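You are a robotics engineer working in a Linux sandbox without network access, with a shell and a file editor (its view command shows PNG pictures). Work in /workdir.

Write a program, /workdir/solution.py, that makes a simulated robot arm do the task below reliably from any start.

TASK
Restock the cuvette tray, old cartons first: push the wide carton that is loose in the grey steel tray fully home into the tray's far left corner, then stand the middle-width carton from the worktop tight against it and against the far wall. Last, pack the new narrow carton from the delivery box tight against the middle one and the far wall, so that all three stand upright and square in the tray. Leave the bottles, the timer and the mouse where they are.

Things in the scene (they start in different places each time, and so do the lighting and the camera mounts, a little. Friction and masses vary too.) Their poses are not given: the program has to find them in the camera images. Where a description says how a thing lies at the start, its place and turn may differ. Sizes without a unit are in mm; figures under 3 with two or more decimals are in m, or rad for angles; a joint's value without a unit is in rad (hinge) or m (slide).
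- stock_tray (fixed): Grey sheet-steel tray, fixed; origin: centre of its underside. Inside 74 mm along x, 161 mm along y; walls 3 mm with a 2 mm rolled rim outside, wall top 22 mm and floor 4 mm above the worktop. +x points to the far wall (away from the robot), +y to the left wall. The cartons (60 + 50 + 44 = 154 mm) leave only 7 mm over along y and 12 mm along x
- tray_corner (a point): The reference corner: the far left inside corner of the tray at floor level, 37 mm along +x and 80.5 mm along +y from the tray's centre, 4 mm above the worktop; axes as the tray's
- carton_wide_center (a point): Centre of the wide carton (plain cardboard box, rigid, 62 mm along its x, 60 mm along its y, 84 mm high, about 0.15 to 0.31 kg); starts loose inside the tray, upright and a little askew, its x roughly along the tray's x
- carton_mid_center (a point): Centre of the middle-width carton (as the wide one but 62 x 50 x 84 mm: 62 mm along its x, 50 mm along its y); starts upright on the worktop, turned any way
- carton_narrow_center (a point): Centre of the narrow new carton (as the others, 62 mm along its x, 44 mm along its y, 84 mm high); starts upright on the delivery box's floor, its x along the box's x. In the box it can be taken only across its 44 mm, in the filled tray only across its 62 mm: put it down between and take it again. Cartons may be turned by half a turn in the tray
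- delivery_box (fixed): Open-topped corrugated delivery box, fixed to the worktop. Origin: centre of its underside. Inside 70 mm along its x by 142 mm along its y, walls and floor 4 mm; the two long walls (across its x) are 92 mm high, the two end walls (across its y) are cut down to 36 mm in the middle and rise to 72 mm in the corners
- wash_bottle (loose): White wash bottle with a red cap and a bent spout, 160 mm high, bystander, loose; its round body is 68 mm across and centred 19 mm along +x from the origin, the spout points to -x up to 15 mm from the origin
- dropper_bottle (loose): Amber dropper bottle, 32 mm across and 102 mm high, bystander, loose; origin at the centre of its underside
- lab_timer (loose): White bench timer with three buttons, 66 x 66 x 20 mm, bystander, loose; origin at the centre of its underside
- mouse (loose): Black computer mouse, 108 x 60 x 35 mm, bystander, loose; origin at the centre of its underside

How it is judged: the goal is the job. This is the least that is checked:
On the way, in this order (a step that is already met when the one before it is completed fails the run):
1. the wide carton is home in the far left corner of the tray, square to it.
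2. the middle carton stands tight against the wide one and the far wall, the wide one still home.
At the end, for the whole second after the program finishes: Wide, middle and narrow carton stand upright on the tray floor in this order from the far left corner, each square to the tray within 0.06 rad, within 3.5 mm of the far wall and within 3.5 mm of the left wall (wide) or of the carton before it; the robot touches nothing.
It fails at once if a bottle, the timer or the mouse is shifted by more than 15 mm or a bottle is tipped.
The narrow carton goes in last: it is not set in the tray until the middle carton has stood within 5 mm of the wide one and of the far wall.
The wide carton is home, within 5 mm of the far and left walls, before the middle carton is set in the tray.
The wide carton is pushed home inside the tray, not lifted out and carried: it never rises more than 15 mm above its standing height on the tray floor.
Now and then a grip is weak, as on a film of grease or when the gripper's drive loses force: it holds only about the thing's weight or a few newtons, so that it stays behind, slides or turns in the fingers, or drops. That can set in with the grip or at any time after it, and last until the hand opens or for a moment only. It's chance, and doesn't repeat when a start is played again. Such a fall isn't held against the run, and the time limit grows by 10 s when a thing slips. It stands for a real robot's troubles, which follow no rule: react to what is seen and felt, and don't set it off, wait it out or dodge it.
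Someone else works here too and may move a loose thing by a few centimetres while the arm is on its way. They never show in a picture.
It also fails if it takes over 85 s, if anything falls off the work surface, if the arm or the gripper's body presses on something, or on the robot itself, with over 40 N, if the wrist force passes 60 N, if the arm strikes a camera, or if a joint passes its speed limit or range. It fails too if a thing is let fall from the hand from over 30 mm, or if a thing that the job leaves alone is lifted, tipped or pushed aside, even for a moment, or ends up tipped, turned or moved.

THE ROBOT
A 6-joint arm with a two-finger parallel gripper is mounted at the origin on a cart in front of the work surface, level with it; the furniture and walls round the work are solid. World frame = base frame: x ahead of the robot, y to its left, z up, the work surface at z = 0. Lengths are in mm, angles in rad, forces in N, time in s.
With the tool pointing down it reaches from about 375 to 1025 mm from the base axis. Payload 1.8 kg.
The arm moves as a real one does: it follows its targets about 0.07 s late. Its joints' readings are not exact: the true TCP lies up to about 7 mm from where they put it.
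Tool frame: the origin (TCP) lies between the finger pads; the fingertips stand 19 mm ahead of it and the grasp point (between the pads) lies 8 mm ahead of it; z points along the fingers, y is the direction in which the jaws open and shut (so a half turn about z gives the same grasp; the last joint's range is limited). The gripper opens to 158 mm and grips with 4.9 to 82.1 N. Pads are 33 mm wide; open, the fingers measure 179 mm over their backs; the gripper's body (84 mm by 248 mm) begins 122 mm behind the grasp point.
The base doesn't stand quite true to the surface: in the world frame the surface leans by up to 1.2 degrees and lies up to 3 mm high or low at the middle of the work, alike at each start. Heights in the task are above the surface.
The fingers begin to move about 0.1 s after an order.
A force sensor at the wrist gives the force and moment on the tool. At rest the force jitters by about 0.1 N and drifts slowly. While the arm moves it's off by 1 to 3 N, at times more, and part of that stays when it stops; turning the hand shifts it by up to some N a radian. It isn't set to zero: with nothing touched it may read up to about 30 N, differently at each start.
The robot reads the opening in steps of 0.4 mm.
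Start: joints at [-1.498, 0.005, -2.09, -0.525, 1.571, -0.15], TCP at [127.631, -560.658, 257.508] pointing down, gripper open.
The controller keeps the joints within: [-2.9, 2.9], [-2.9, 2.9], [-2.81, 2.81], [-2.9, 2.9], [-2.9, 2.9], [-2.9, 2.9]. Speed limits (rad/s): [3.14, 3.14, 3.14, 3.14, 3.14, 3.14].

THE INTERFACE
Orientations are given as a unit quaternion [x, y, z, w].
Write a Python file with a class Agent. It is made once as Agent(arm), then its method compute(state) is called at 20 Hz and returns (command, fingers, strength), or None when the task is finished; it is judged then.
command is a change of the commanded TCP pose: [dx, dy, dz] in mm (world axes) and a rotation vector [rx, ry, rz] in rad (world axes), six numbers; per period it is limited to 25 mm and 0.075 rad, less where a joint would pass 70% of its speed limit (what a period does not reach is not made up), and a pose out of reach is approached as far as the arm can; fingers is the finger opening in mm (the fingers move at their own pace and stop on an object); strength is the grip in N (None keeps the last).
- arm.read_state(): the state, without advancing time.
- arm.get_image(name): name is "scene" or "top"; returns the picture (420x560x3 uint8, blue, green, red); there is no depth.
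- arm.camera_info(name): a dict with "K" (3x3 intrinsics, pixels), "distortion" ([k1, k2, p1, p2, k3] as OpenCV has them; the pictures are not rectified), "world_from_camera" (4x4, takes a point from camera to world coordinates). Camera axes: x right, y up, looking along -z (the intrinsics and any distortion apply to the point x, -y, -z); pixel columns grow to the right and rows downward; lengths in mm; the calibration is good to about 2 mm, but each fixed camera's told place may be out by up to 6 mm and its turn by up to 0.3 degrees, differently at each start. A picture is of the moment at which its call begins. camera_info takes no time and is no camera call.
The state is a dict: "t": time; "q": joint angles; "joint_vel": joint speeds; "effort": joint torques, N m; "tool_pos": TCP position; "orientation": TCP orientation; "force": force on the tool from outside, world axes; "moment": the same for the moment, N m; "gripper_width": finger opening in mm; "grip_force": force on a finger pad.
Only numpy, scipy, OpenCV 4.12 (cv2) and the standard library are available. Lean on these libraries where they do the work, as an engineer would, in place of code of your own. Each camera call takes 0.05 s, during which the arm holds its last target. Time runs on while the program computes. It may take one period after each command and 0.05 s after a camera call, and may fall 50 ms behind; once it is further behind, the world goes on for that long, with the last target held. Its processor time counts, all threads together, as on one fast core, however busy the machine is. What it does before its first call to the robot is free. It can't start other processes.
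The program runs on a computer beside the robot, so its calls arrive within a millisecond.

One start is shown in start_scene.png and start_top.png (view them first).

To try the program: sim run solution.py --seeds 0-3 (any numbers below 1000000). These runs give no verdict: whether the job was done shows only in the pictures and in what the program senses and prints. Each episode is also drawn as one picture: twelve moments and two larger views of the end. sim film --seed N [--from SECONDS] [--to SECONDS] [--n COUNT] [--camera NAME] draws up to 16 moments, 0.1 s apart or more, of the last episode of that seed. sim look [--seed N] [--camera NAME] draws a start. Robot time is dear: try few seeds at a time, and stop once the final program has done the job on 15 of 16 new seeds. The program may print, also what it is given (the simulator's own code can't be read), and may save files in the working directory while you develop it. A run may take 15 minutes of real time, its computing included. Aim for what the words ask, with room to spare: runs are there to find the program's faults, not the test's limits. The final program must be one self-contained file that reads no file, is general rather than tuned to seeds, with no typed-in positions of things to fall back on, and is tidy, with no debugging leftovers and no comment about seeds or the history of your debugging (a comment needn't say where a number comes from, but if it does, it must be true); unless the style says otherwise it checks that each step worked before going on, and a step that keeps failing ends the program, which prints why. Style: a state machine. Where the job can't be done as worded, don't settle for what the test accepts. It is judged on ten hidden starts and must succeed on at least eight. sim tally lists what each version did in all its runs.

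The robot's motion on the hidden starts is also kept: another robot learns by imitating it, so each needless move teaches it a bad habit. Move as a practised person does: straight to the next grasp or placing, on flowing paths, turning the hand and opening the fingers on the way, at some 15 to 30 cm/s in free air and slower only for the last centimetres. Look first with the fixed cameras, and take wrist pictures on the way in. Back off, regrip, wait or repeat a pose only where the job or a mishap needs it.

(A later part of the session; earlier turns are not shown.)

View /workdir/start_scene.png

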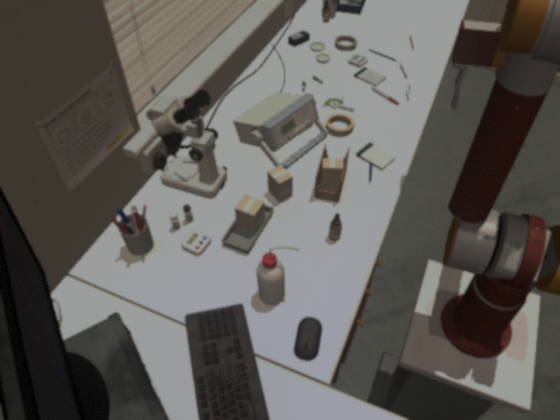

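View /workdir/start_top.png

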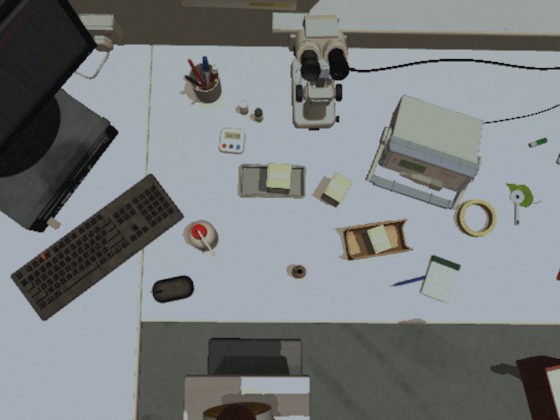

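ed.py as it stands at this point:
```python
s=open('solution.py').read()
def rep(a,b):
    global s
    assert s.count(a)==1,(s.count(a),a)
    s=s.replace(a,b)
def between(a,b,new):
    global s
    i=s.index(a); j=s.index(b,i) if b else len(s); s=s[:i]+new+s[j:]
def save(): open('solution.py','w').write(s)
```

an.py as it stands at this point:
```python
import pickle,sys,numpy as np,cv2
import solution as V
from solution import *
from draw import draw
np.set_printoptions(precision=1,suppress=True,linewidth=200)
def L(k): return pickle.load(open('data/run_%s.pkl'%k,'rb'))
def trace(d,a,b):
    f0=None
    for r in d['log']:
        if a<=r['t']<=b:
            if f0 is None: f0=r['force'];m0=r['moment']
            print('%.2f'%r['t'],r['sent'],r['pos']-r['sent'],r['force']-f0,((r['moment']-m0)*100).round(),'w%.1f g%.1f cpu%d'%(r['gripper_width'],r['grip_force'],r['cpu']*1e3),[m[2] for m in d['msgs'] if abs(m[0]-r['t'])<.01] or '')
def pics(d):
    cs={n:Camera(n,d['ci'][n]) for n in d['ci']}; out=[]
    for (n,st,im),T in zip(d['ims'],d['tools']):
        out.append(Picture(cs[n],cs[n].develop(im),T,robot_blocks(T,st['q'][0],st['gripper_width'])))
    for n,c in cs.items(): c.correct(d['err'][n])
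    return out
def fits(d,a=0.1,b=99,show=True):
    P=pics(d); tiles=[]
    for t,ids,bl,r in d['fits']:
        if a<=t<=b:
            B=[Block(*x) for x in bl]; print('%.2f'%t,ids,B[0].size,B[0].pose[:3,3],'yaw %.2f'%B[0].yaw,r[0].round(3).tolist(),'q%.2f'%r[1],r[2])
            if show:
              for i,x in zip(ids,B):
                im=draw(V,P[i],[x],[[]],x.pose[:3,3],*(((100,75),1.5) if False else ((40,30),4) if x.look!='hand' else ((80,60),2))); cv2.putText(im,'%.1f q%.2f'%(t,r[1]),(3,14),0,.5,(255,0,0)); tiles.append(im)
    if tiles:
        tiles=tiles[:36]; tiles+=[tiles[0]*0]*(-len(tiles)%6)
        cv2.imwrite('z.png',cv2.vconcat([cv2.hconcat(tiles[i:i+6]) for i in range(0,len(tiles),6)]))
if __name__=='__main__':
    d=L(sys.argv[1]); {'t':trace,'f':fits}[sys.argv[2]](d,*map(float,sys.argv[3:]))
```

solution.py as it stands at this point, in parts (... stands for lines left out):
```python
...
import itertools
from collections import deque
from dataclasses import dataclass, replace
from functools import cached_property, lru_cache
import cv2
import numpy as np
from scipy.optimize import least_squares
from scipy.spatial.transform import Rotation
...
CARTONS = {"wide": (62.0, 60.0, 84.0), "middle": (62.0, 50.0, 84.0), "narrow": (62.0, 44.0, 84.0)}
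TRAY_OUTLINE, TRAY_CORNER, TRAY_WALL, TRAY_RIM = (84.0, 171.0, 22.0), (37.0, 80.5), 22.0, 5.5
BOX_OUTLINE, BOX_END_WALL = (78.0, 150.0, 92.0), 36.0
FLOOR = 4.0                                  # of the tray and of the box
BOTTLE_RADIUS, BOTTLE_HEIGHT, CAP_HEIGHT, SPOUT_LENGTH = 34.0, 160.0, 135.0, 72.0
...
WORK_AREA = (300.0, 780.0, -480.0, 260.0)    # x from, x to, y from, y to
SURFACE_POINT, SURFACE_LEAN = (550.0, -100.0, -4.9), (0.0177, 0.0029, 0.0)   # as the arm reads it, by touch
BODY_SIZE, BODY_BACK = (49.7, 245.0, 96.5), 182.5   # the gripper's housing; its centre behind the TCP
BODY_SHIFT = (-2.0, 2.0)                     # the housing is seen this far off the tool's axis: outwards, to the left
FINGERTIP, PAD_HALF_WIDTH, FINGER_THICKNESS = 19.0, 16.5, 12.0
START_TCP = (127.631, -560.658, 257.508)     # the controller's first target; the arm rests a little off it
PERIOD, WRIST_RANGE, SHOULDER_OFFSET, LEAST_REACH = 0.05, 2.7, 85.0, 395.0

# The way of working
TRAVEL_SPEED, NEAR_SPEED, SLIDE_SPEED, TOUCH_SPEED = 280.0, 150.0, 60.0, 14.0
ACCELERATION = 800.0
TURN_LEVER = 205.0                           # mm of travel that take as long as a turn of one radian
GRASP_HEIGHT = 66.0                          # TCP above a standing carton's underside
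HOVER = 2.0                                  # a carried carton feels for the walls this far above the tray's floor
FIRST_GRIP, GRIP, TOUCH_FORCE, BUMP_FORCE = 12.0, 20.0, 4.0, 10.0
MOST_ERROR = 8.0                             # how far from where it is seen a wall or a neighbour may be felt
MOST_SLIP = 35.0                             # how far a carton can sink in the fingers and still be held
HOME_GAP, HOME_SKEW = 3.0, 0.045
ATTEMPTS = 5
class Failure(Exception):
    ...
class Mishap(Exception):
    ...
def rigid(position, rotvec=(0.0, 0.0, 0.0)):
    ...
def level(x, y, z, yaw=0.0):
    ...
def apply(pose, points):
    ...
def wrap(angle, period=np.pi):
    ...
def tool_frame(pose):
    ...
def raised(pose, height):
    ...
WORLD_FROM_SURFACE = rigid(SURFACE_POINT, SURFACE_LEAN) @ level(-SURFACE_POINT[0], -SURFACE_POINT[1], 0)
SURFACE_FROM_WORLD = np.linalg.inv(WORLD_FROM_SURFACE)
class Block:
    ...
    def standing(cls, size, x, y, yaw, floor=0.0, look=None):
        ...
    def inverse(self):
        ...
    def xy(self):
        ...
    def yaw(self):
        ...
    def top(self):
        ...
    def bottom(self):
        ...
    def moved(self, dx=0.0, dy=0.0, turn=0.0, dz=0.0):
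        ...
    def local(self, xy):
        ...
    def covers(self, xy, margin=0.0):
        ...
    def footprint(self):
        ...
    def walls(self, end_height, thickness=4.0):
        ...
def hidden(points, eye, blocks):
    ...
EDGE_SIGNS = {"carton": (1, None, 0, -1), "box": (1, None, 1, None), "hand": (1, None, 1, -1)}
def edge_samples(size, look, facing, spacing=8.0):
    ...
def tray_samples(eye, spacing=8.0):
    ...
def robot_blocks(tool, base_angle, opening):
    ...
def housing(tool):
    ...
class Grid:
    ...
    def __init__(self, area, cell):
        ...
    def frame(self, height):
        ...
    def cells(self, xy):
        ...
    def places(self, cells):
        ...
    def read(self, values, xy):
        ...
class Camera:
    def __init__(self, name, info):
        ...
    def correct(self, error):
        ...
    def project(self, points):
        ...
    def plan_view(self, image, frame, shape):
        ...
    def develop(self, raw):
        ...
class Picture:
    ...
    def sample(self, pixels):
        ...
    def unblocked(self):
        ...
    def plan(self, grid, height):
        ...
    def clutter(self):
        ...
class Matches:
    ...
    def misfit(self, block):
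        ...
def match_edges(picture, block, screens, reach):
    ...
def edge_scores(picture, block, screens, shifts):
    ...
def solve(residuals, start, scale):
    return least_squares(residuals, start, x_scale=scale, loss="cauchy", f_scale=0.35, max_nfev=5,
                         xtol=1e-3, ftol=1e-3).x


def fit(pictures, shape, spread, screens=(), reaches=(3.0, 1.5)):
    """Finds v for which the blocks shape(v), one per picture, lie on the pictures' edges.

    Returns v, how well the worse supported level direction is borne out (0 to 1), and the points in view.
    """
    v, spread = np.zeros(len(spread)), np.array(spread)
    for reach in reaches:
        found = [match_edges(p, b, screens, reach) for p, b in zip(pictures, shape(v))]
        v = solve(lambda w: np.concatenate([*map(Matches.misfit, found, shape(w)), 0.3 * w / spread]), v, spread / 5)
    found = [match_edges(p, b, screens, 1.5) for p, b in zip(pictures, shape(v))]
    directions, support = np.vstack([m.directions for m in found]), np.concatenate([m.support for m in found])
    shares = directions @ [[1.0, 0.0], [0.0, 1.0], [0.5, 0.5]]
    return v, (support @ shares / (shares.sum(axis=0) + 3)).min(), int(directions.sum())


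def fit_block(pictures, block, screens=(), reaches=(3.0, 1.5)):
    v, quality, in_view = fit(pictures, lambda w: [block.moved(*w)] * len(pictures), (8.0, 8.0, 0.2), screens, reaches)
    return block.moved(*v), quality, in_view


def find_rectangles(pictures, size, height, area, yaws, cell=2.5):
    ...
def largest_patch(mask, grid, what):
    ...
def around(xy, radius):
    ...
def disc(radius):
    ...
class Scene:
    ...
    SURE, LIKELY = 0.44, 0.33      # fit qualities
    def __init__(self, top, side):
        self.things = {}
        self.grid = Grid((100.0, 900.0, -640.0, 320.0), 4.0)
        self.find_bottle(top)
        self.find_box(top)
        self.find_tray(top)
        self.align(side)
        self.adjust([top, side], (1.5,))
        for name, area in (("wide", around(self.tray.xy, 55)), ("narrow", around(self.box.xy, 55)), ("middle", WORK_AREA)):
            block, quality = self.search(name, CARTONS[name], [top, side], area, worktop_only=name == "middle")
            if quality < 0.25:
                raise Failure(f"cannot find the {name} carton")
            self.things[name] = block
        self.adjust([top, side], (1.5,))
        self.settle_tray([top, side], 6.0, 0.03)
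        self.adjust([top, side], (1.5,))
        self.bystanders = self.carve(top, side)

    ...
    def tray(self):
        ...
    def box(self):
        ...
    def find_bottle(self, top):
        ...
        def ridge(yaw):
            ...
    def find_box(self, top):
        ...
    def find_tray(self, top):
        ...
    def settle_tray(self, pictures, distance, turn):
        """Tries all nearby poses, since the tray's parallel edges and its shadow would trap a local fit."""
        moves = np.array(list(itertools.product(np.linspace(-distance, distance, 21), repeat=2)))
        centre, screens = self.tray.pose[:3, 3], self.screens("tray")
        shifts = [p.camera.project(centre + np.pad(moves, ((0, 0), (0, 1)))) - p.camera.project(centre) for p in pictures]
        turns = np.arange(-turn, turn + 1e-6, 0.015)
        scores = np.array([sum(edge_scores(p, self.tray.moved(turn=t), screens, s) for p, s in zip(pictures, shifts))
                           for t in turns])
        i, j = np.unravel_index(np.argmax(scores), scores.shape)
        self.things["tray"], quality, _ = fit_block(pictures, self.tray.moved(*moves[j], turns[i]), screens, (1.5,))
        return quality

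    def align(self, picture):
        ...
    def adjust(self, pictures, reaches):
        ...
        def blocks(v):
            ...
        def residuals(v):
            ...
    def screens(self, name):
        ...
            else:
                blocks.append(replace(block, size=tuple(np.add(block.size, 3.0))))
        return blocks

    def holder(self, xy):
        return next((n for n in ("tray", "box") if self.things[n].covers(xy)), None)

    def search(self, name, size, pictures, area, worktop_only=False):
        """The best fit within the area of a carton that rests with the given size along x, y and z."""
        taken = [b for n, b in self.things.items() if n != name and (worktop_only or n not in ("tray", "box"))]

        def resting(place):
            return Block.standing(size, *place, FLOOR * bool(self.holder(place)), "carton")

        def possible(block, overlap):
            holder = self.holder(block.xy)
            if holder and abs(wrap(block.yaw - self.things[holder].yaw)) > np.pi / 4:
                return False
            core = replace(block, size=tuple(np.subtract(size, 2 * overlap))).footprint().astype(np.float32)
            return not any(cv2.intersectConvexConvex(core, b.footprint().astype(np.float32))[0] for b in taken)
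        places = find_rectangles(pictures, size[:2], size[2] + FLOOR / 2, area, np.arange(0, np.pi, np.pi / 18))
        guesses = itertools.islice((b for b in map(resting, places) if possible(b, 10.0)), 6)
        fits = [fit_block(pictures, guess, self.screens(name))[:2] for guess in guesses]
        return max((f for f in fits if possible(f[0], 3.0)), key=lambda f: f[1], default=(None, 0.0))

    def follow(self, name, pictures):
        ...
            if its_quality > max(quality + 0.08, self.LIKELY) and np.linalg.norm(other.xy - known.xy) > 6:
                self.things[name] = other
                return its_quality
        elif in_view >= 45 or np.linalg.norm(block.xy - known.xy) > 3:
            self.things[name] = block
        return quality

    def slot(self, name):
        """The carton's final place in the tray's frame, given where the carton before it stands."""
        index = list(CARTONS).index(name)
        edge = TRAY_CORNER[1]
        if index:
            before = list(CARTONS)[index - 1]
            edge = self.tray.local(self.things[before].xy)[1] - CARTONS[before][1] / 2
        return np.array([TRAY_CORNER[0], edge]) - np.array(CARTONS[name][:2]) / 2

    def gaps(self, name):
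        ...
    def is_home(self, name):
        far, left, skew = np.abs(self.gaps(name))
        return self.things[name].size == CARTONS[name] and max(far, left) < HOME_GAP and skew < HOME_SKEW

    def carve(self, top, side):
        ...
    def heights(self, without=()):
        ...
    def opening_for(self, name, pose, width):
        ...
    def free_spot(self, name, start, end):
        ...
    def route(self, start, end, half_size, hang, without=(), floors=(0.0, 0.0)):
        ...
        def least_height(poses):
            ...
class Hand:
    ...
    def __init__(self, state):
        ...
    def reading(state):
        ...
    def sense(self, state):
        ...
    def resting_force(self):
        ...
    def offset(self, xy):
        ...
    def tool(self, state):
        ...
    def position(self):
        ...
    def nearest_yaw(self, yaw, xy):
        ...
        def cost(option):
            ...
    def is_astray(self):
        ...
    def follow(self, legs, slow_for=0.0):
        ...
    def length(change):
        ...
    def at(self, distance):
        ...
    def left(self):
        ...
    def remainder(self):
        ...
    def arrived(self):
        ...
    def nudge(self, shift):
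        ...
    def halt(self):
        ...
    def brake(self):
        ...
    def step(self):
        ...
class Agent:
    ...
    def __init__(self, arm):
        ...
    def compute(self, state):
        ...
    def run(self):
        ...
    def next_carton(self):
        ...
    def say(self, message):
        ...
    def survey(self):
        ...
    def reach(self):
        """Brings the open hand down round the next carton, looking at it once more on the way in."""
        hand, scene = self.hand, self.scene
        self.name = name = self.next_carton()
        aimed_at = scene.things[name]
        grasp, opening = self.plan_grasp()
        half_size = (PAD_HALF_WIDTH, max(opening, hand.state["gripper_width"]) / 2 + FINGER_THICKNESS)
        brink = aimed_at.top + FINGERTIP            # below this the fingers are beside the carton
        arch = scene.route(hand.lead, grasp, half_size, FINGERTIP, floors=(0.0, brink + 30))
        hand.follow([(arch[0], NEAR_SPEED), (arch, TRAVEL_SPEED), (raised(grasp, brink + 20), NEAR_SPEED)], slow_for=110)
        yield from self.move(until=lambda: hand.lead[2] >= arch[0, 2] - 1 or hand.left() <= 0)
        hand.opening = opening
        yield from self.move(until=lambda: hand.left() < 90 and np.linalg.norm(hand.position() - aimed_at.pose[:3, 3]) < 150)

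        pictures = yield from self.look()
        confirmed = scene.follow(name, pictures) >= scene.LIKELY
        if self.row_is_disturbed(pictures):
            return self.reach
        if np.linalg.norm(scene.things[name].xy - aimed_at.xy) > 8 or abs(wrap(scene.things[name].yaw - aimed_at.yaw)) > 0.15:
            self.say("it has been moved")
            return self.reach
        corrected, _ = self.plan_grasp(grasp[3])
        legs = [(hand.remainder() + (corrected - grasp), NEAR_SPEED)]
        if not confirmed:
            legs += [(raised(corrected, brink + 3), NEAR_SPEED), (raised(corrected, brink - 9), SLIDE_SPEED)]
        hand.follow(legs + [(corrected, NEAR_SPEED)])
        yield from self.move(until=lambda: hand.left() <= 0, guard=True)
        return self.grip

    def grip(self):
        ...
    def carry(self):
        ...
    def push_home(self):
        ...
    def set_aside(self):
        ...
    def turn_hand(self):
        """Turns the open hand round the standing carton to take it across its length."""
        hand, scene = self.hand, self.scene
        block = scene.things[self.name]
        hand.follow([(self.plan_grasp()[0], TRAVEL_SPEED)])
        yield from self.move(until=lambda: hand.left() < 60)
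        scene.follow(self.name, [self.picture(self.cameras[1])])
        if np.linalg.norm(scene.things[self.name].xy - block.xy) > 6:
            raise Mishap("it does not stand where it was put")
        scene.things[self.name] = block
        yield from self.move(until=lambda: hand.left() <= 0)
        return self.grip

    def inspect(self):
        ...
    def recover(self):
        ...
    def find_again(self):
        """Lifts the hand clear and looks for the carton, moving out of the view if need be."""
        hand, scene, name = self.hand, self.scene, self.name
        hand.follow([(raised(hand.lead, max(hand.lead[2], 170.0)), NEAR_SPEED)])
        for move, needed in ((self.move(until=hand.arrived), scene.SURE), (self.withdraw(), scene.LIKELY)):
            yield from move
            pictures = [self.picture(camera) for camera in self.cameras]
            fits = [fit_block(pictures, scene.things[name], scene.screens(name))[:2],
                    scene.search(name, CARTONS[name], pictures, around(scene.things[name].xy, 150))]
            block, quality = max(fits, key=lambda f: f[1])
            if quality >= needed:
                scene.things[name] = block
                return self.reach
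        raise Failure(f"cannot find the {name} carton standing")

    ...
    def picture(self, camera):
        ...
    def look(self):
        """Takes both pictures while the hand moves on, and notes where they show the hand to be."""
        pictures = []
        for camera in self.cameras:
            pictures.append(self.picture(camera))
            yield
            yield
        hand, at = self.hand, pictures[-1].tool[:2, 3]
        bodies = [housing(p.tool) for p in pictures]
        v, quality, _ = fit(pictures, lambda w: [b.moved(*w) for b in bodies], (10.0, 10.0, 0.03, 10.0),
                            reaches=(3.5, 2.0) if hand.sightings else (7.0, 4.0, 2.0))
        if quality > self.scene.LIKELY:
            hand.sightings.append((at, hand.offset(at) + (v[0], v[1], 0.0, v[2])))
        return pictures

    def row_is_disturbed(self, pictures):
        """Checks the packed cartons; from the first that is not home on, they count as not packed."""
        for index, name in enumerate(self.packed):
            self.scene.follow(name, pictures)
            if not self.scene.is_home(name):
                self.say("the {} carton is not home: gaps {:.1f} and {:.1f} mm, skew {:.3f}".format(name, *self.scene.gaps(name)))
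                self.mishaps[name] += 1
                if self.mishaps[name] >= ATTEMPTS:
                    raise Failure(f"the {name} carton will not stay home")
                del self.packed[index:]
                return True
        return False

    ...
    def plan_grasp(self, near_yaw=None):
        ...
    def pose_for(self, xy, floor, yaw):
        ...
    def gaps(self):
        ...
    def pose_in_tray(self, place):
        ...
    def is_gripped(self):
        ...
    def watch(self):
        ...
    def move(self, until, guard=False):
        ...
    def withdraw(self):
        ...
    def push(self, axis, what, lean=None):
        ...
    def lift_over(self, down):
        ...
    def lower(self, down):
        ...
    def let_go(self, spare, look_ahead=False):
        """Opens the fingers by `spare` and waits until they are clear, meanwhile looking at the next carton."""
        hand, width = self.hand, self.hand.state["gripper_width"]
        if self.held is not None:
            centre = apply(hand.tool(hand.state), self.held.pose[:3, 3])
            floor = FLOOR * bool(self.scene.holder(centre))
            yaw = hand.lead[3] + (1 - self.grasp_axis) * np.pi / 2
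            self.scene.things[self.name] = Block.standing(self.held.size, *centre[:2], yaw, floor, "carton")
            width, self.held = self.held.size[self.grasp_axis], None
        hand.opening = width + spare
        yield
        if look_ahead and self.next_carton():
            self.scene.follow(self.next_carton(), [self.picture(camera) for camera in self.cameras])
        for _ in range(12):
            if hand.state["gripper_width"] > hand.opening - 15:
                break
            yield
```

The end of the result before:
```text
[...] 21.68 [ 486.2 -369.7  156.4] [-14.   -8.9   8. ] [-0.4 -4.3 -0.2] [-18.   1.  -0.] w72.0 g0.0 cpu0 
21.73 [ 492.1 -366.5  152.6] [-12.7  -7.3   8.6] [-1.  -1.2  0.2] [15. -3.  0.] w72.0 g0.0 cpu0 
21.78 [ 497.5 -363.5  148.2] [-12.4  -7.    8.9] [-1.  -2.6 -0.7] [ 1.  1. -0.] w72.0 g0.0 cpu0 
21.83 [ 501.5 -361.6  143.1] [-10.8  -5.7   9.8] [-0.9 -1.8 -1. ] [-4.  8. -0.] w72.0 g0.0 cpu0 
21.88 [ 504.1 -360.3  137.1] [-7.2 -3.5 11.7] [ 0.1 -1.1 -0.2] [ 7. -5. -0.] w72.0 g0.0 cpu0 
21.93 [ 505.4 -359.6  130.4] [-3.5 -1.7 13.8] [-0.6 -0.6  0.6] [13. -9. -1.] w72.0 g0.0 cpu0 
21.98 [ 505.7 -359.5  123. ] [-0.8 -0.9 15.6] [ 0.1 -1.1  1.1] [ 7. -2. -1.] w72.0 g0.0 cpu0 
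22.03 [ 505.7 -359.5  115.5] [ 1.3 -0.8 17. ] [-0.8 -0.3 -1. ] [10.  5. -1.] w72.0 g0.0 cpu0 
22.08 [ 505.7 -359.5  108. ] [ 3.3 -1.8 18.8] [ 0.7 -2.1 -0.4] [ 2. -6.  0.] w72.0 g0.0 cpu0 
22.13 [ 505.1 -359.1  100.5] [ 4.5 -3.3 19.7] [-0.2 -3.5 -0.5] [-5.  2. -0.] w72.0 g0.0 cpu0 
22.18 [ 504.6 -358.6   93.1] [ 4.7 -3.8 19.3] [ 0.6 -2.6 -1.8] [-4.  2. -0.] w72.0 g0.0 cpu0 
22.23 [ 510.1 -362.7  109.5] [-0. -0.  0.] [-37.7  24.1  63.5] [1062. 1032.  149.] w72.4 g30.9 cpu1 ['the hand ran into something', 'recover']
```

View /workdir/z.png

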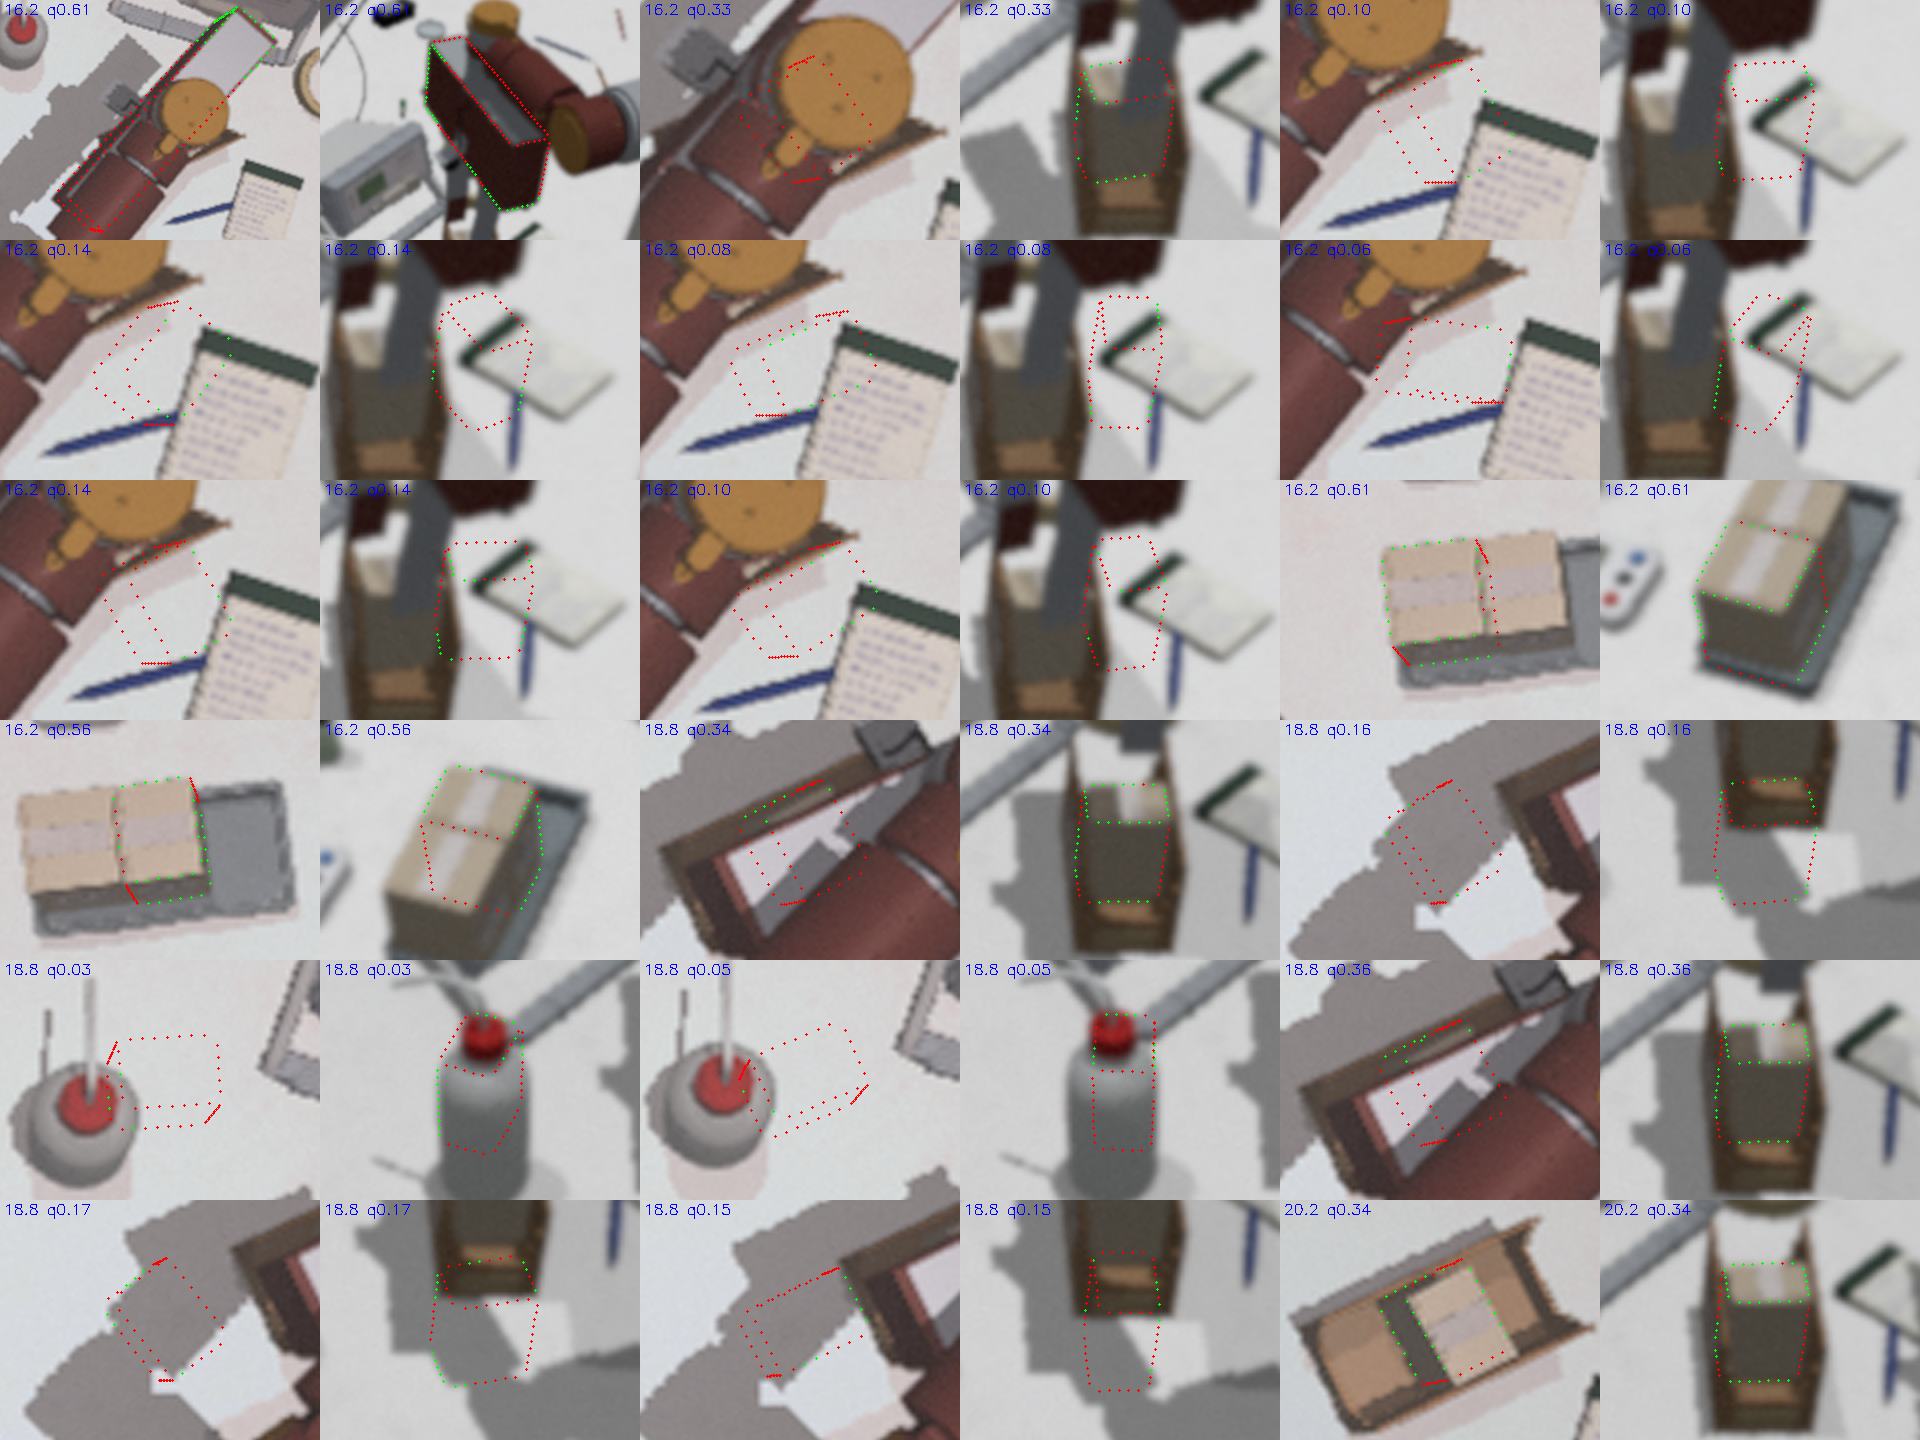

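```bash
cd /workdir && cat > t22.py <<'E'
from an import *
import glob,os
for f in sorted(glob.glob('data/run_*.pkl'),key=os.path.getmtime)[-14:]:
    d=pickle.load(open(f,'rb')); tray=Block(*d['things']['tray']); print(f[9:15],end=' ')
    grips=[m[0] for m in d['msgs'] if m[2]=='grip']; names=[m[1] for m in d['msgs'] if m[2]=='grip']
    for nm in ('wide','middle'):
        if nm not in names: continue
        tg=grips[names.index(nm)]; size=CARTONS[nm]
        F=[(t,Block(*bl[0]),r) for t,ids,bl,r in d['fits'] if tuple(bl[0][0])==size]
        best={}
        for t,b,r in F:
            if t not in best or r[1]>best[t][1][1]: best[t]=(b,r)
        ts=sorted(best); b0=best[ts[0]][0]
        print(nm[0],' '.join('%+d(%.0fmm,%d,%.2f)'%(1e3*wrap(best[t][0].yaw-b0.yaw),np.linalg.norm(best[t][0].xy-b0.xy),best[t][1][2],best[t][1][1]) for t in ts[1:] if t<tg),end=' ')
        w=[r['gripper_width'] for r in d['log'] if tg+.5<r['t']<tg+2 and r['held']]
        print('W',np.round(w[:1]+w[-1:],1),'->',[int(1e3*wrap(best[t][0].yaw-tray.yaw)) for t in ts if t>tg and best[t][1][1]>.44][:1],end=' | ')
    print()
E
python3 t22.py
```

```text
399763 w +0(1mm,66,0.58) W [61.9 61.9] -> [12] | m +5(1mm,98,0.64) W [61.9 61.9] -> [2] | 
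390859 w +0(1mm,80,0.53) W [61.9 61.9] -> [18] | m +20(16mm,53,0.52) +4(17mm,75,0.57) W [61.9 61.9] -> [14] | 
416707 w -9(2mm,74,0.52) W [61.9 61.9] -> [-1] | m +11(2mm,33,0.58) -26(2mm,57,0.58) W [62.6 61.9] -> [-3] | 
416898 w -7(1mm,103,0.54) W [61.9 61.9] -> [11] | m -27(26mm,68,0.61) -6(26mm,57,0.56) W [62.3 58.3] -> [1143] | 
404594 w +8(0mm,79,0.40) W [61.9 61.9] -> [-3] | m +20(1mm,54,0.58) +10(0mm,70,0.57) W [62.3 62.3] -> [-26] | 
392914 w -3(0mm,92,0.47) W [61.9 61.9] -> [0] | m -4(1mm,39,0.56) +0(0mm,60,0.53) W [61.9 61.9] -> [] | 
391742 w +0(3mm,67,0.36) W [61.9 61.9] -> [0] | m +5(3mm,59,0.50) -10(3mm,76,0.53) W [61.9 61.9] -> [1] | 
389586 w +14(2mm,62,0.50) W [62.3 62.3] -> [-11] | m -11(2mm,64,0.63) +9(24mm,62,0.60) -15(24mm,68,0.61) W [61.9 61.9] -> [7] | 
389437 w -6(3mm,68,0.60) W [61.9 61.9] -> [4] | m -18(21mm,33,0.56) +35(21mm,53,0.60) W [63. 63.] -> [-22] | 
395505 w -6(1mm,54,0.55) W [61.9 61.9] -> [-1] | m +18(1mm,59,0.62) +16(1mm,63,0.61) W [61.9 61.9] -> [2] | 
396572 w +1(4mm,55,0.54) W [61.9 61.6] -> [1] | m -6(3mm,70,0.56) -11(3mm,59,0.60) W [61.9 61.9] -> [766] | 
412665 w +0(1mm,61,0.53) W [61.9 61.9] -> [13] | m -5(1mm,39,0.66) +9(1mm,82,0.60) W [61.9 61.9] -> [0] | 
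386496 w -3(2mm,55,0.44) W [61.9 61.9] -> [-2] | m +25(33mm,33,0.46) +23(34mm,68,0.48) W [61.9 61.9] -> [6] | 
415751 w -1(5mm,61,0.44) W [61.9 61.9] -> [41] | m -44(36mm,65,0.59) -36(36mm,75,0.57) W [62.3 62.3] -> [24] |
```

```bash
cd /workdir && cat > t23.py <<'E'
from an import *
import glob,os
def q2(P,b,screens):
    found=[match_edges(p,b,screens,1.5) for p in P]
    D,S=np.vstack([m.directions for m in found]),np.concatenate([m.support for m in found])
    sh=D@[[1.0,0],[0,1.0],[.5,.5]]
    return '%.2f/%.2f'%tuple(S@sh/(sh.sum(0)+3))
for f in sorted(glob.glob('data/run_*.pkl'),key=os.path.getmtime)[-14:]:
    d=pickle.load(open(f,'rb')); P=pics(d); sc=Scene.__new__(Scene); sc.things={n:Block(*b) for n,b in d['things'].items() if n in('box','tray','bottle')}
    print(f[9:15])
    sets=[]
    for t,ids,bl,r in d['fits']:
        b=Block(*bl[0])
        if b.size==CARTONS['narrow'] and sc.box.covers(b.xy) and ids not in sets and len(ids)==2: sets.append(ids)
    for ids in sets:
        pp=[P[i] for i in ids]; res=[]
        for y in np.arange(-45,46,7.5):
            g=Block.standing(CARTONS['narrow'],*apply(sc.box.pose,(0,y,0))[:2],sc.box.yaw,FLOOR,'carton')
            b,q,n=fit_block(pp,g,sc.screens('narrow')); l=sc.box.local(b.xy)
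            res.append((q2(pp,b,sc.screens('narrow')),l,wrap(b.yaw-sc.box.yaw),n))
        res.sort(key=lambda r:r[0],reverse=True); a=res[0]; o=next((r for r in res if abs(r[1][1]-a[1][1])>6))
        print('   ',ids,a[0],a[1],'%.2f'%a[2],a[3],' next',o[0],o[1])
E
python3 t23.py
```

```text
399763
    [0, 1] 0.62/0.57 [ 0.5 12.4] 0.17 75  next 0.30/0.30 [-4.4 52.9]
    [6, 7] 0.51/0.54 [ 0.  12.3] 0.19 52  next 0.29/0.20 [  3.6 -42.4]
390859
    [0, 1] 0.65/0.53 [-1.2 -8.7] 0.18 67  next 0.31/0.15 [ 3.6 37.4]
    [8, 9] 0.72/0.60 [-0.7 -8.4] 0.19 31  next 0.36/0.45 [  2.6 -28.4]
    [10, 11] 0.36/0.32 [ -1.6 -10.6] 0.06 40  next 0.24/0.20 [ 1.1 36.4]
416707
    [0, 1] 0.70/0.59 [-0.7 -0.9] 0.19 69  next 0.34/0.20 [ 2.3 44.1]
    [8, 9] 0.73/0.59 [-0.6 -0.9] 0.19 45  next 0.30/0.38 [  2.9 -38.4]
    [10, 11] 0.64/0.54 [-0.6 -1.1] 0.20 37  next 0.39/0.24 [-6.4 42.5]
416898
    [0, 1] 0.60/0.54 [0. 3.] 0.21 77  next 0.27/0.35 [-0.1 48.6]
    [14, 15] 0.68/0.64 [-0.   3.1] 0.22 32  next 0.35/0.52 [ -0.4 -40.3]
    [16, 17] 0.44/0.44 [0.2 1.2] 0.13 35  next 0.40/0.45 [ -0.2 -40.3]
    [18, 19] 0.17/0.40 [-3.2  2.7] -0.02 36  next 0.16/0.31 [-3.5 27.4]
    [20, 21] 0.62/0.52 [-3.5  3.6] 0.01 76  next 0.40/0.35 [ 0.  48.4]
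    [22, 23] 0.63/0.52 [-3.3  3.5] 0.01 77  next 0.35/0.32 [-0.2 48.3]
404594
    [0, 1] 0.50/0.51 [-0.6  7.5] 0.21 71  next 0.29/0.22 [-2.1 51.1]
    [8, 9] 0.58/0.58 [-0.4  7.7] 0.21 35  next 0.28/0.40 [ -2.3 -41.8]
    [10, 11] 0.44/0.46 [-0.9  7. ] 0.21 52  next 0.29/0.14 [-4.8 51.1]
392914
    [0, 1] 0.54/0.56 [-0. -5.] 0.19 75  next 0.24/0.11 [ 4.6 44.1]
    [8, 9] 0.68/0.66 [ 0.2 -4.7] 0.19 33  next 0.28/0.47 [-3.9 47.2]
    [10, 11] 0.44/0.45 [-0.4 -5.1] 0.20 39  next 0.27/0.43 [ -4.3 -40.3]
391742
    [0, 1] 0.57/0.54 [0.  7.2] 0.18 67  next 0.35/0.14 [-5.5 50.7]
    [8, 9] 0.67/0.64 [0.3 7.2] 0.18 30  next 0.30/0.20 [-5.3 49.9]
    [10, 11] 0.43/0.39 [-0.5  7.2] 0.21 43  next 0.22/0.09 [-2.9 46.9]
389586
    [0, 1] 0.63/0.60 [0.2 8.7] 0.21 71  next 0.27/0.32 [ 4.3 50.3]
    [10, 11] 0.63/0.58 [0.1 8.8] 0.21 58  next 0.35/0.31 [ -2.8 -41.5]
    [12, 13] 0.46/0.50 [0.5 8.6] 0.17 43  next 0.26/0.13 [ 5.9 50.6]
389437
    [0, 1] 0.66/0.61 [1.2 5. ] 0.16 77  next 0.30/0.35 [-2.6 47.8]
    [8, 9] 0.71/0.66 [1. 5.] 0.17 31  next 0.34/0.33 [ -0.1 -37.9]
    [10, 11] 0.39/0.32 [1.7 1.3] -0.01 44  next 0.34/0.33 [ -0.1 -37.8]
395505
    [0, 1] 0.69/0.58 [-0.3 12.4] 0.22 80  next 0.35/0.28 [-0.5 54.5]
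    [8, 9] 0.72/0.60 [-0.4 12.2] 0.23 35  next 0.42/0.30 [-1.6 54.3]
    [10, 11] 0.43/0.44 [-0.9 11.7] 0.18 47  next 0.27/0.29 [ -0.1 -40.1]
396572
    [0, 1] 0.63/0.70 [-0.7 -8. ] 0.20 67  next 0.21/0.24 [ 1.9 34. ]
    [16, 17] 0.61/0.66 [-0.6 -7.9] 0.20 39  next 0.46/0.12 [-1.7 36.8]
    [18, 19] 0.47/0.57 [-0.9 -7.8] 0.18 33  next 0.21/0.23 [ 2.1 34.4]
412665
    [0, 1] 0.58/0.50 [-0.9 13.2] 0.14 81  next 0.26/0.33 [  1.1 -39.6]
    [8, 9] 0.62/0.54 [-1.  13.1] 0.16 36  next 0.33/0.34 [  0.1 -27.8]
    [10, 11] 0.45/0.42 [-0.6 12.9] 0.14 48  next 0.29/0.19 [  0.2 -39.5]
386496
    [0, 1] 0.61/0.53 [ 0.4 11.8] 0.16 77  next 0.25/0.35 [  3.9 -37.8]
    [8, 9] 0.70/0.57 [ 0.5 11.7] 0.16 36  next 0.30/0.55 [  4.1 -26.7]
    [10, 11] 0.58/0.50 [ 0.4 11.7] 0.16 51  next 0.25/0.16 [  0.9 -37.4]
415751
    [0, 1] 0.70/0.42 [-0.6 -9.6] 0.19 67  next 0.27/0.21 [ 4.4 35.7]
    [8, 9] 0.69/0.52 [ -3.5 -10.2] 0.20 34  next 0.32/0.47 [ -0.8 -26.4]
    [10, 11] 0.43/0.33 [ 0.8 -9.1] 0.17 26  next 0.21/0.20 [  4.2 -51.3]
    [12, 13] 0.45/0.36 [-0.8 -1.6] 0.04 56  next 0.31/0.27 [ 3.6 43.1]
    [14, 15] 0.57/0.35 [-1.  -2.6] 0.04 80  next 0.30/0.24 [ 3.8 41.5]
    [16, 17] 0.38/0.36 [-0.3 -2.9] 0.04 79  next 0.29/0.23 [-0.4 41.2]
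```

```bash
cd /workdir && cat > t24.py <<'E'
from an import *
import glob,os
for f in sorted(glob.glob('data/run_*.pkl'),key=os.path.getmtime)[-14:]:
    d=pickle.load(open(f,'rb')); lg=d['log']; box=Block(*d['things']['box']); tray=Block(*d['things']['tray']); print(f[9:15],end=' ')
    for nm,fr,z in (('wide',tray,107),('narrow',box,111)):
        tg=[m[0] for m in d['msgs'] if m[2]=='grip' and m[1]==nm][0]
        end=[r for r in lg if r['t']<=tg+.2][-1]['pos']
        R=[r for r in lg if tg-1.5<r['t']<=tg+.1]; zs=np.array([r['pos'][2] for r in R]); k=zs<160; R=[r for r,x in zip(R,k) if x]; zs=zs[k]
        for zz in (z+10,z,z-15):
            p=np.array([np.interp(-zz,-zs,[r['pos'][i] for r in R]) for i in (0,1)])
            print((p-end[:2])@fr.pose[:2,:2],end='')
        print(' | ',end='')
    print()
E
python3 t24.py
```

```text
399763 [1.8 0.3][2.  0.3][2.1 0.3] | [ 2.2 -0.8][ 1.4 -0.2][ 1.3 -0.5] | 
390859 [ 3.9 -1.1][ 3.1 -1. ][ 2.4 -1.2] | [2.8 1. ][2.1 1.4][1.8 1.3] | 
416707 [4.2 0. ][4.5 0. ][ 3.1 -0.2] | [ 1.  -0.8][ 0.9 -0.3][ 0.5 -0.4] | 
416898 [ 4.9 -2.5][ 4.1 -2.2][ 3. -2.] | [ 2.7 -0.7][ 2.5 -0.2][1.5 0.2] | 
404594 [ 5.3 -0. ][5.4 0.1][ 3.6 -0.2] | [ 2.8 -1. ][ 2.4 -0.8][ 1.9 -0.7] | 
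392914 [ 1.8 -1. ][ 1.8 -0.9][ 1.5 -0.9] | [2.8 0.1][2.1 0.5][1.7 0.5] | 
391742 [ 4.7 -0.5][ 5.  -0.6][ 3.3 -0.4] | [ 2.1 -0.3][ 1.7 -0.2][ 1.7 -0.5] | 
389586 [ 0.9 -0.8][ 1.3 -1. ][ 1.1 -0.9] | [ 0.7 -1.6][ 0.6 -1.3][ 0.5 -1.3] | 
389437 [ 5.8 -0. ][5.4 0.1][ 3.6 -0.1] | [ 1.4 -2.1][ 1.2 -1.4][ 1.  -1.6] | 
395505 [5.  0.8][4.8 0.7][3.7 0.4] | [ 4.2 -4.1][ 3.6 -3.4][ 2.7 -2.9] | 
396572 [ 1.5 -0.7][ 1.8 -0.5][ 1.7 -1. ] | [-0.9 -2.8][-1.5 -3.5][-1.2 -3.3] | 
412665 [ 1.5 -0.4][ 1.8 -0.6][ 2.  -0.7] | [ 0.7 -0.1][0.5 0.4][0.2 0.2] | 
386496 [3.8 1.5][3.5 1.1][2.9 0.9] | [ 2.3 -5.3][ 2.  -4.4][ 1.4 -3.6] | 
415751 [ 4.1 -0.3][ 4.7 -0.5][ 3.2 -0.5] | [ 2.4 -4.9][ 2.1 -4.3][ 1.4 -2.8] |
```

```bash
cd /workdir && grep -n "fit_block\|fit(\|\.follow(\(name\|self\)" solution.py && cat > e31.py <<'E'
from ed import *
rep("""    Returns v, how well the worse supported level direction is borne out (0 to 1), and the points in view.""",
    """    Returns v, how well the edges along the blocks' x and along their y show (0 to 1), and the points in view.""")
rep("return v, (support @ shares / (shares.sum(axis=0) + 3)).min(), int(directions.sum())",
    "return v, support @ shares / (shares.sum(axis=0) + 3), int(directions.sum())")
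rep("""    v, quality, in_view = fit(pictures, lambda w: [block.moved(*w)] * len(pictures), (8.0, 8.0, 0.2), screens, reaches)
    return block.moved(*v), quality, in_view""",
"""    v, support, in_view = fit(pictures, lambda w: [block.moved(*w)] * len(pictures), (8.0, 8.0, 0.2), screens, reaches)
    return block.moved(*v), support, in_view""")
rep("""        self.things["tray"], quality, _ = fit_block(pictures, self.tray.moved(*moves[j], turns[i]), screens, (1.5,))
        return quality""","""        self.things["tray"], support, _ = fit_block(pictures, self.tray.moved(*moves[j], turns[i]), screens, (1.5,))
        return support.min()""")
between("    def search(self","    def slot(self",'''    def fit_carton(self, name, pictures, guess):
        """Returns the fitted carton, the quality of the fit, and the number of edge points in view."""
        block, support, in_view = fit_block(pictures, guess, self.screens(name))
        if self.holder(block.xy) != "box":
            return block, support.min(), in_view
        # The box's long walls mask the carton's ends, but they also leave it little play.
        across = self.box.local(block.xy)[0]
        return block.moved(*(np.clip(across, -2, 2) - across) * self.box.pose[:2, 0]), support[0], in_view

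    def search(self, name, pictures, area, holders=(None, "tray", "box")):
        """The best fit of the carton, and its quality, within the area; holder None is the worktop."""
        size = CARTONS[name]

        def standing(place):
            return Block.standing(size, *place, FLOOR * bool(self.holder(place)), "carton")

        def possible(block, overlap):
            holder = self.holder(block.xy)
            if holder not in holders or holder and abs(wrap(block.yaw - self.things[holder].yaw)) > np.pi / 4:
                return False
            core = replace(block, size=tuple(np.subtract(size, 2 * overlap))).footprint().astype(np.float32)
            return not any(cv2.intersectConvexConvex(core, other.footprint().astype(np.float32))[0]
                           for n, other in self.things.items() if n not in (name, holder))
        places = find_rectangles(pictures, size[:2], size[2] + FLOOR / 2, area, np.arange(0, np.pi, np.pi / 18))
        guesses = itertools.islice((b for b in map(standing, places) if possible(b, 10.0)), 6)
        fits = [self.fit_carton(name, pictures, guess)[:2] for guess in guesses]
        return max((f for f in fits if possible(f[0], 3.0)), key=lambda f: f[1], default=(None, 0.0))

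    def track(self, name, pictures, weight=0.4):
        """Looks for a carton at and near its known place, and returns how good the best fit is.

        The known place is given up only for a convincing fit: a half-hidden or shaded carton says little.
        A fit that nearly agrees with it is averaged in with the given weight.
        """
        known = self.things[name]
        block, quality, in_view = self.fit_carton(name, pictures, known)
        shift, turn = block.xy - known.xy, wrap(block.yaw - known.yaw)
        if quality < self.SURE:
            other, its_quality = self.search(name, pictures, around(known.xy, 65))
            if its_quality > max(quality + 0.08, self.LIKELY) and np.linalg.norm(other.xy - known.xy) > 6:
                self.things[name] = other
                return its_quality
        elif np.linalg.norm(shift) > 4 or abs(turn) > 0.1:
            self.things[name] = block
        elif in_view >= 45:
            self.things[name] = known.moved(*weight * shift, weight * turn)
        return quality

''')
rep("""        for name, area in (("wide", around(self.tray.xy, 55)), ("narrow", around(self.box.xy, 55)), ("middle", WORK_AREA)):
            block, quality = self.search(name, CARTONS[name], [top, side], area, worktop_only=name == "middle")
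""","""        for name, holder in (("wide", "tray"), ("narrow", "box"), ("middle", None)):
            area = around(self.things[holder].xy, 55) if holder else WORK_AREA
            block, quality = self.search(name, [top, side], area, (holder,))
""")
rep("return self.things[name].size == CARTONS[name] and max(far, left)","return max(far, left)")
rep("scene.follow(name, pictures) >= scene.LIKELY","scene.track(name, pictures) >= scene.LIKELY")
rep("scene.follow(self.name, [","scene.track(self.name, [")
rep("self.scene.follow(name, pictures)","self.scene.track(name, pictures, weight=1.0)")
rep("self.scene.follow(self.next_carton()","self.scene.track(self.next_carton()")
rep("""            fits = [fit_block(pictures, scene.things[name], scene.screens(name))[:2],
                    scene.search(name, CARTONS[name], pictures, around(scene.things[name].xy, 150))]""",
"""            fits = [scene.fit_carton(name, pictures, scene.things[name])[:2],
                    scene.search(name, pictures, around(scene.things[name].xy, 150))]""")
rep("        v, quality, _ = fit(pictures, lambda w: [b.moved","        v, support, _ = fit(pictures, lambda w: [b.moved")
rep("if quality > self.scene.LIKELY:","if support.min() > self.scene.LIKELY:")
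rep("""        legs = [(hand.remainder() + (corrected - grasp), NEAR_SPEED)]
        if not confirmed:
            legs += [(raised(corrected, brink + 3), NEAR_SPEED), (raised(corrected, brink - 9), SLIDE_SPEED)]
        hand.follow(legs + [(corrected, NEAR_SPEED)])
""","""        hand.follow([(hand.remainder() + (corrected - grasp), NEAR_SPEED), (raised(corrected, brink + 6), NEAR_SPEED),
                     (corrected, DIP_SPEED if confirmed else SLIDE_SPEED)])
""")
rep("TRAVEL_SPEED, NEAR_SPEED, SLIDE_SPEED, TOUCH_SPEED = 280.0, 150.0, 60.0, 14.0","TRAVEL_SPEED, NEAR_SPEED, DIP_SPEED, SLIDE_SPEED, TOUCH_SPEED = 280.0, 150.0, 85.0, 60.0, 14.0")
save()
E
python3 e31.py; sed -i "s/'q%.2f'%r\[1\],r\[2\]/'q',np.round(r[1],2).tolist(),r[2]/; s/(t,r\[1\]),(3,14)/(t,np.min(r[1])),(3,14)/" an.py; cat t7.py t13.py
```

```text
314:    def misfit(self, block):
361:def fit(pictures, shape, spread, screens=(), reaches=(3.0, 1.5)):
376:def fit_block(pictures, block, screens=(), reaches=(3.0, 1.5)):
377:    v, quality, in_view = fit(pictures, lambda w: [block.moved(*w)] * len(pictures), (8.0, 8.0, 0.2), screens, reaches)
481:        self.things["box"] = fit_block([top], box, reaches=(4.0, 2.5, 1.5))[0]
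499:        self.things["tray"], quality, _ = fit_block(pictures, self.tray.moved(*moves[j], turns[i]), screens, (1.5,))
523:            return np.concatenate([m.misfit(b) for b, both in zip(blocks(v), found) for m in both]
561:        fits = [fit_block(pictures, guess, self.screens(name))[:2] for guess in guesses]
570:        block, quality, in_view = fit_block(pictures, known, self.screens(name))
904:        confirmed = scene.follow(name, pictures) >= scene.LIKELY
1014:        scene.follow(self.name, [self.picture(self.cameras[1])])
1050:            fits = [fit_block(pictures, scene.things[name], scene.screens(name))[:2],
1075:        v, quality, _ = fit(pictures, lambda w: [b.moved(*w) for b in bodies], (10.0, 10.0, 0.03, 10.0),
1084:            self.scene.follow(name, pictures)
1235:            self.scene.follow(self.next_carton(), [self.picture(camera) for camera in self.cameras])
import solution as V,time,sys
from solution import *
from ld import *
np.set_printoptions(precision=2,suppress=True,linewidth=200)
def mk(d):
    st=d['state']; T=Hand.reading(st)
    cs=[Camera(n,d[n][0]) for n in ('top','scene')]
    return [Picture(c,c.develop(d[c.name][1][0]),T,robot_blocks(T,st['q'][0],158)) for c in cs]
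if __name__=='__main__':
  out=[]
  for s in range(16):
    pics=mk(load(s)); t=time.process_time(); w=Scene(*pics); t=time.process_time()-t
    q=[fit_block(pics,w.things[n],w.screens(n))[1] for n in ('tray','box','wide','middle','narrow')]
    slot=apply(w.tray.pose,(6,-50,0)); mid=w.things['middle']
    H=w.heights(); im=cv2.applyColorMap(H,cv2.COLORMAP_TURBO); im[H==0]=255
    t1=time.process_time()
    r=w.route(np.r_[mid.xy,66,mid.yaw+np.pi/2,0],np.r_[apply(w.tray.pose,(0,-34.5,0))[:2],70,mid.yaw+np.pi/2+wrap(w.tray.yaw-mid.yaw),0],(25,43),71,('middle',),(91,100))
    t1=time.process_time()-t1
    del w.things['middle']; t2=time.process_time(); sp=w.free_spot('narrow',w.box.xy,slot); t2=time.process_time()-t2
    cv2.circle(im,w.grid.cells(sp).tolist(),15,(0,0,0),1); cv2.polylines(im,[w.grid.cells(r[:,:2])],False,(255,0,255))
    print(s,'%.2f %.3f %.3f'%(t,t1,t2),np.array(q),sp,r[[0,20,40],2],w.box.local(w.things['narrow'].xy))
    out.append(cv2.resize(im.transpose(1,0,2)[::-1,::-1][:160],None,fx=1.7,fy=1.7,interpolation=0))
  cv2.imwrite('z.png',cv2.vconcat([cv2.hconcat(out[i:i+4]) for i in (0,4,8,12)]))
from an import *
import glob,os
rng=np.random.default_rng(0); tot={}
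for f in sorted(glob.glob('data/run_*'),key=os.path.getmtime)[-int(sys.argv[1]):]:
    d=pickle.load(open(f,'rb')); P=pics(d); err=dict(d['err'])
    for p in P[:2]: p.camera.correct(np.zeros(6))
    w=Scene(*P[:2]); line=f[9:15]; seen=set()
    for k,(t,ids,bl,r) in enumerate(d['fits']):
        if bl[0][2]!='hand': continue
        name=[m[1] for m in d['msgs'] if m[0]>=t-1e-6][0]
        if name in seen: continue
        seen.add(name); ps=[P[i] for i in ids]
        for n in list(CARTONS)[:list(CARTONS).index(name)]: w.things[n]=Block(*d['things'][n])
        known=Block(*d['fits'][k+1][2][0]) if d['fits'][k+1][3][1]>.4 else w.things[name]
        w.things[name]=known; q=w.follow(name,ps); truth=w.things[name]; mv=np.linalg.norm(truth.xy-known.xy); ok=0;N=6
        for i in range(N):
            a=rng.uniform(0,6.28); r_=rng.uniform(15,35)
            dx=r_*np.array([np.cos(a),np.sin(a)]) if name=='middle' else truth.pose[:2,1]*r_*rng.choice([-1,1])
            w.things[name]=truth.moved(*dx,rng.uniform(-.4,.4)*(name=='middle')); w.follow(name,ps)
            ok+=np.linalg.norm(w.things[name].xy-truth.xy)<4 and abs(wrap(w.things[name].yaw-truth.yaw))<.12
        w.things[name]=truth
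        line+='  %s q%.2f mv%4.1f ok%d'%(name,q,mv,ok)
    print(line)
```

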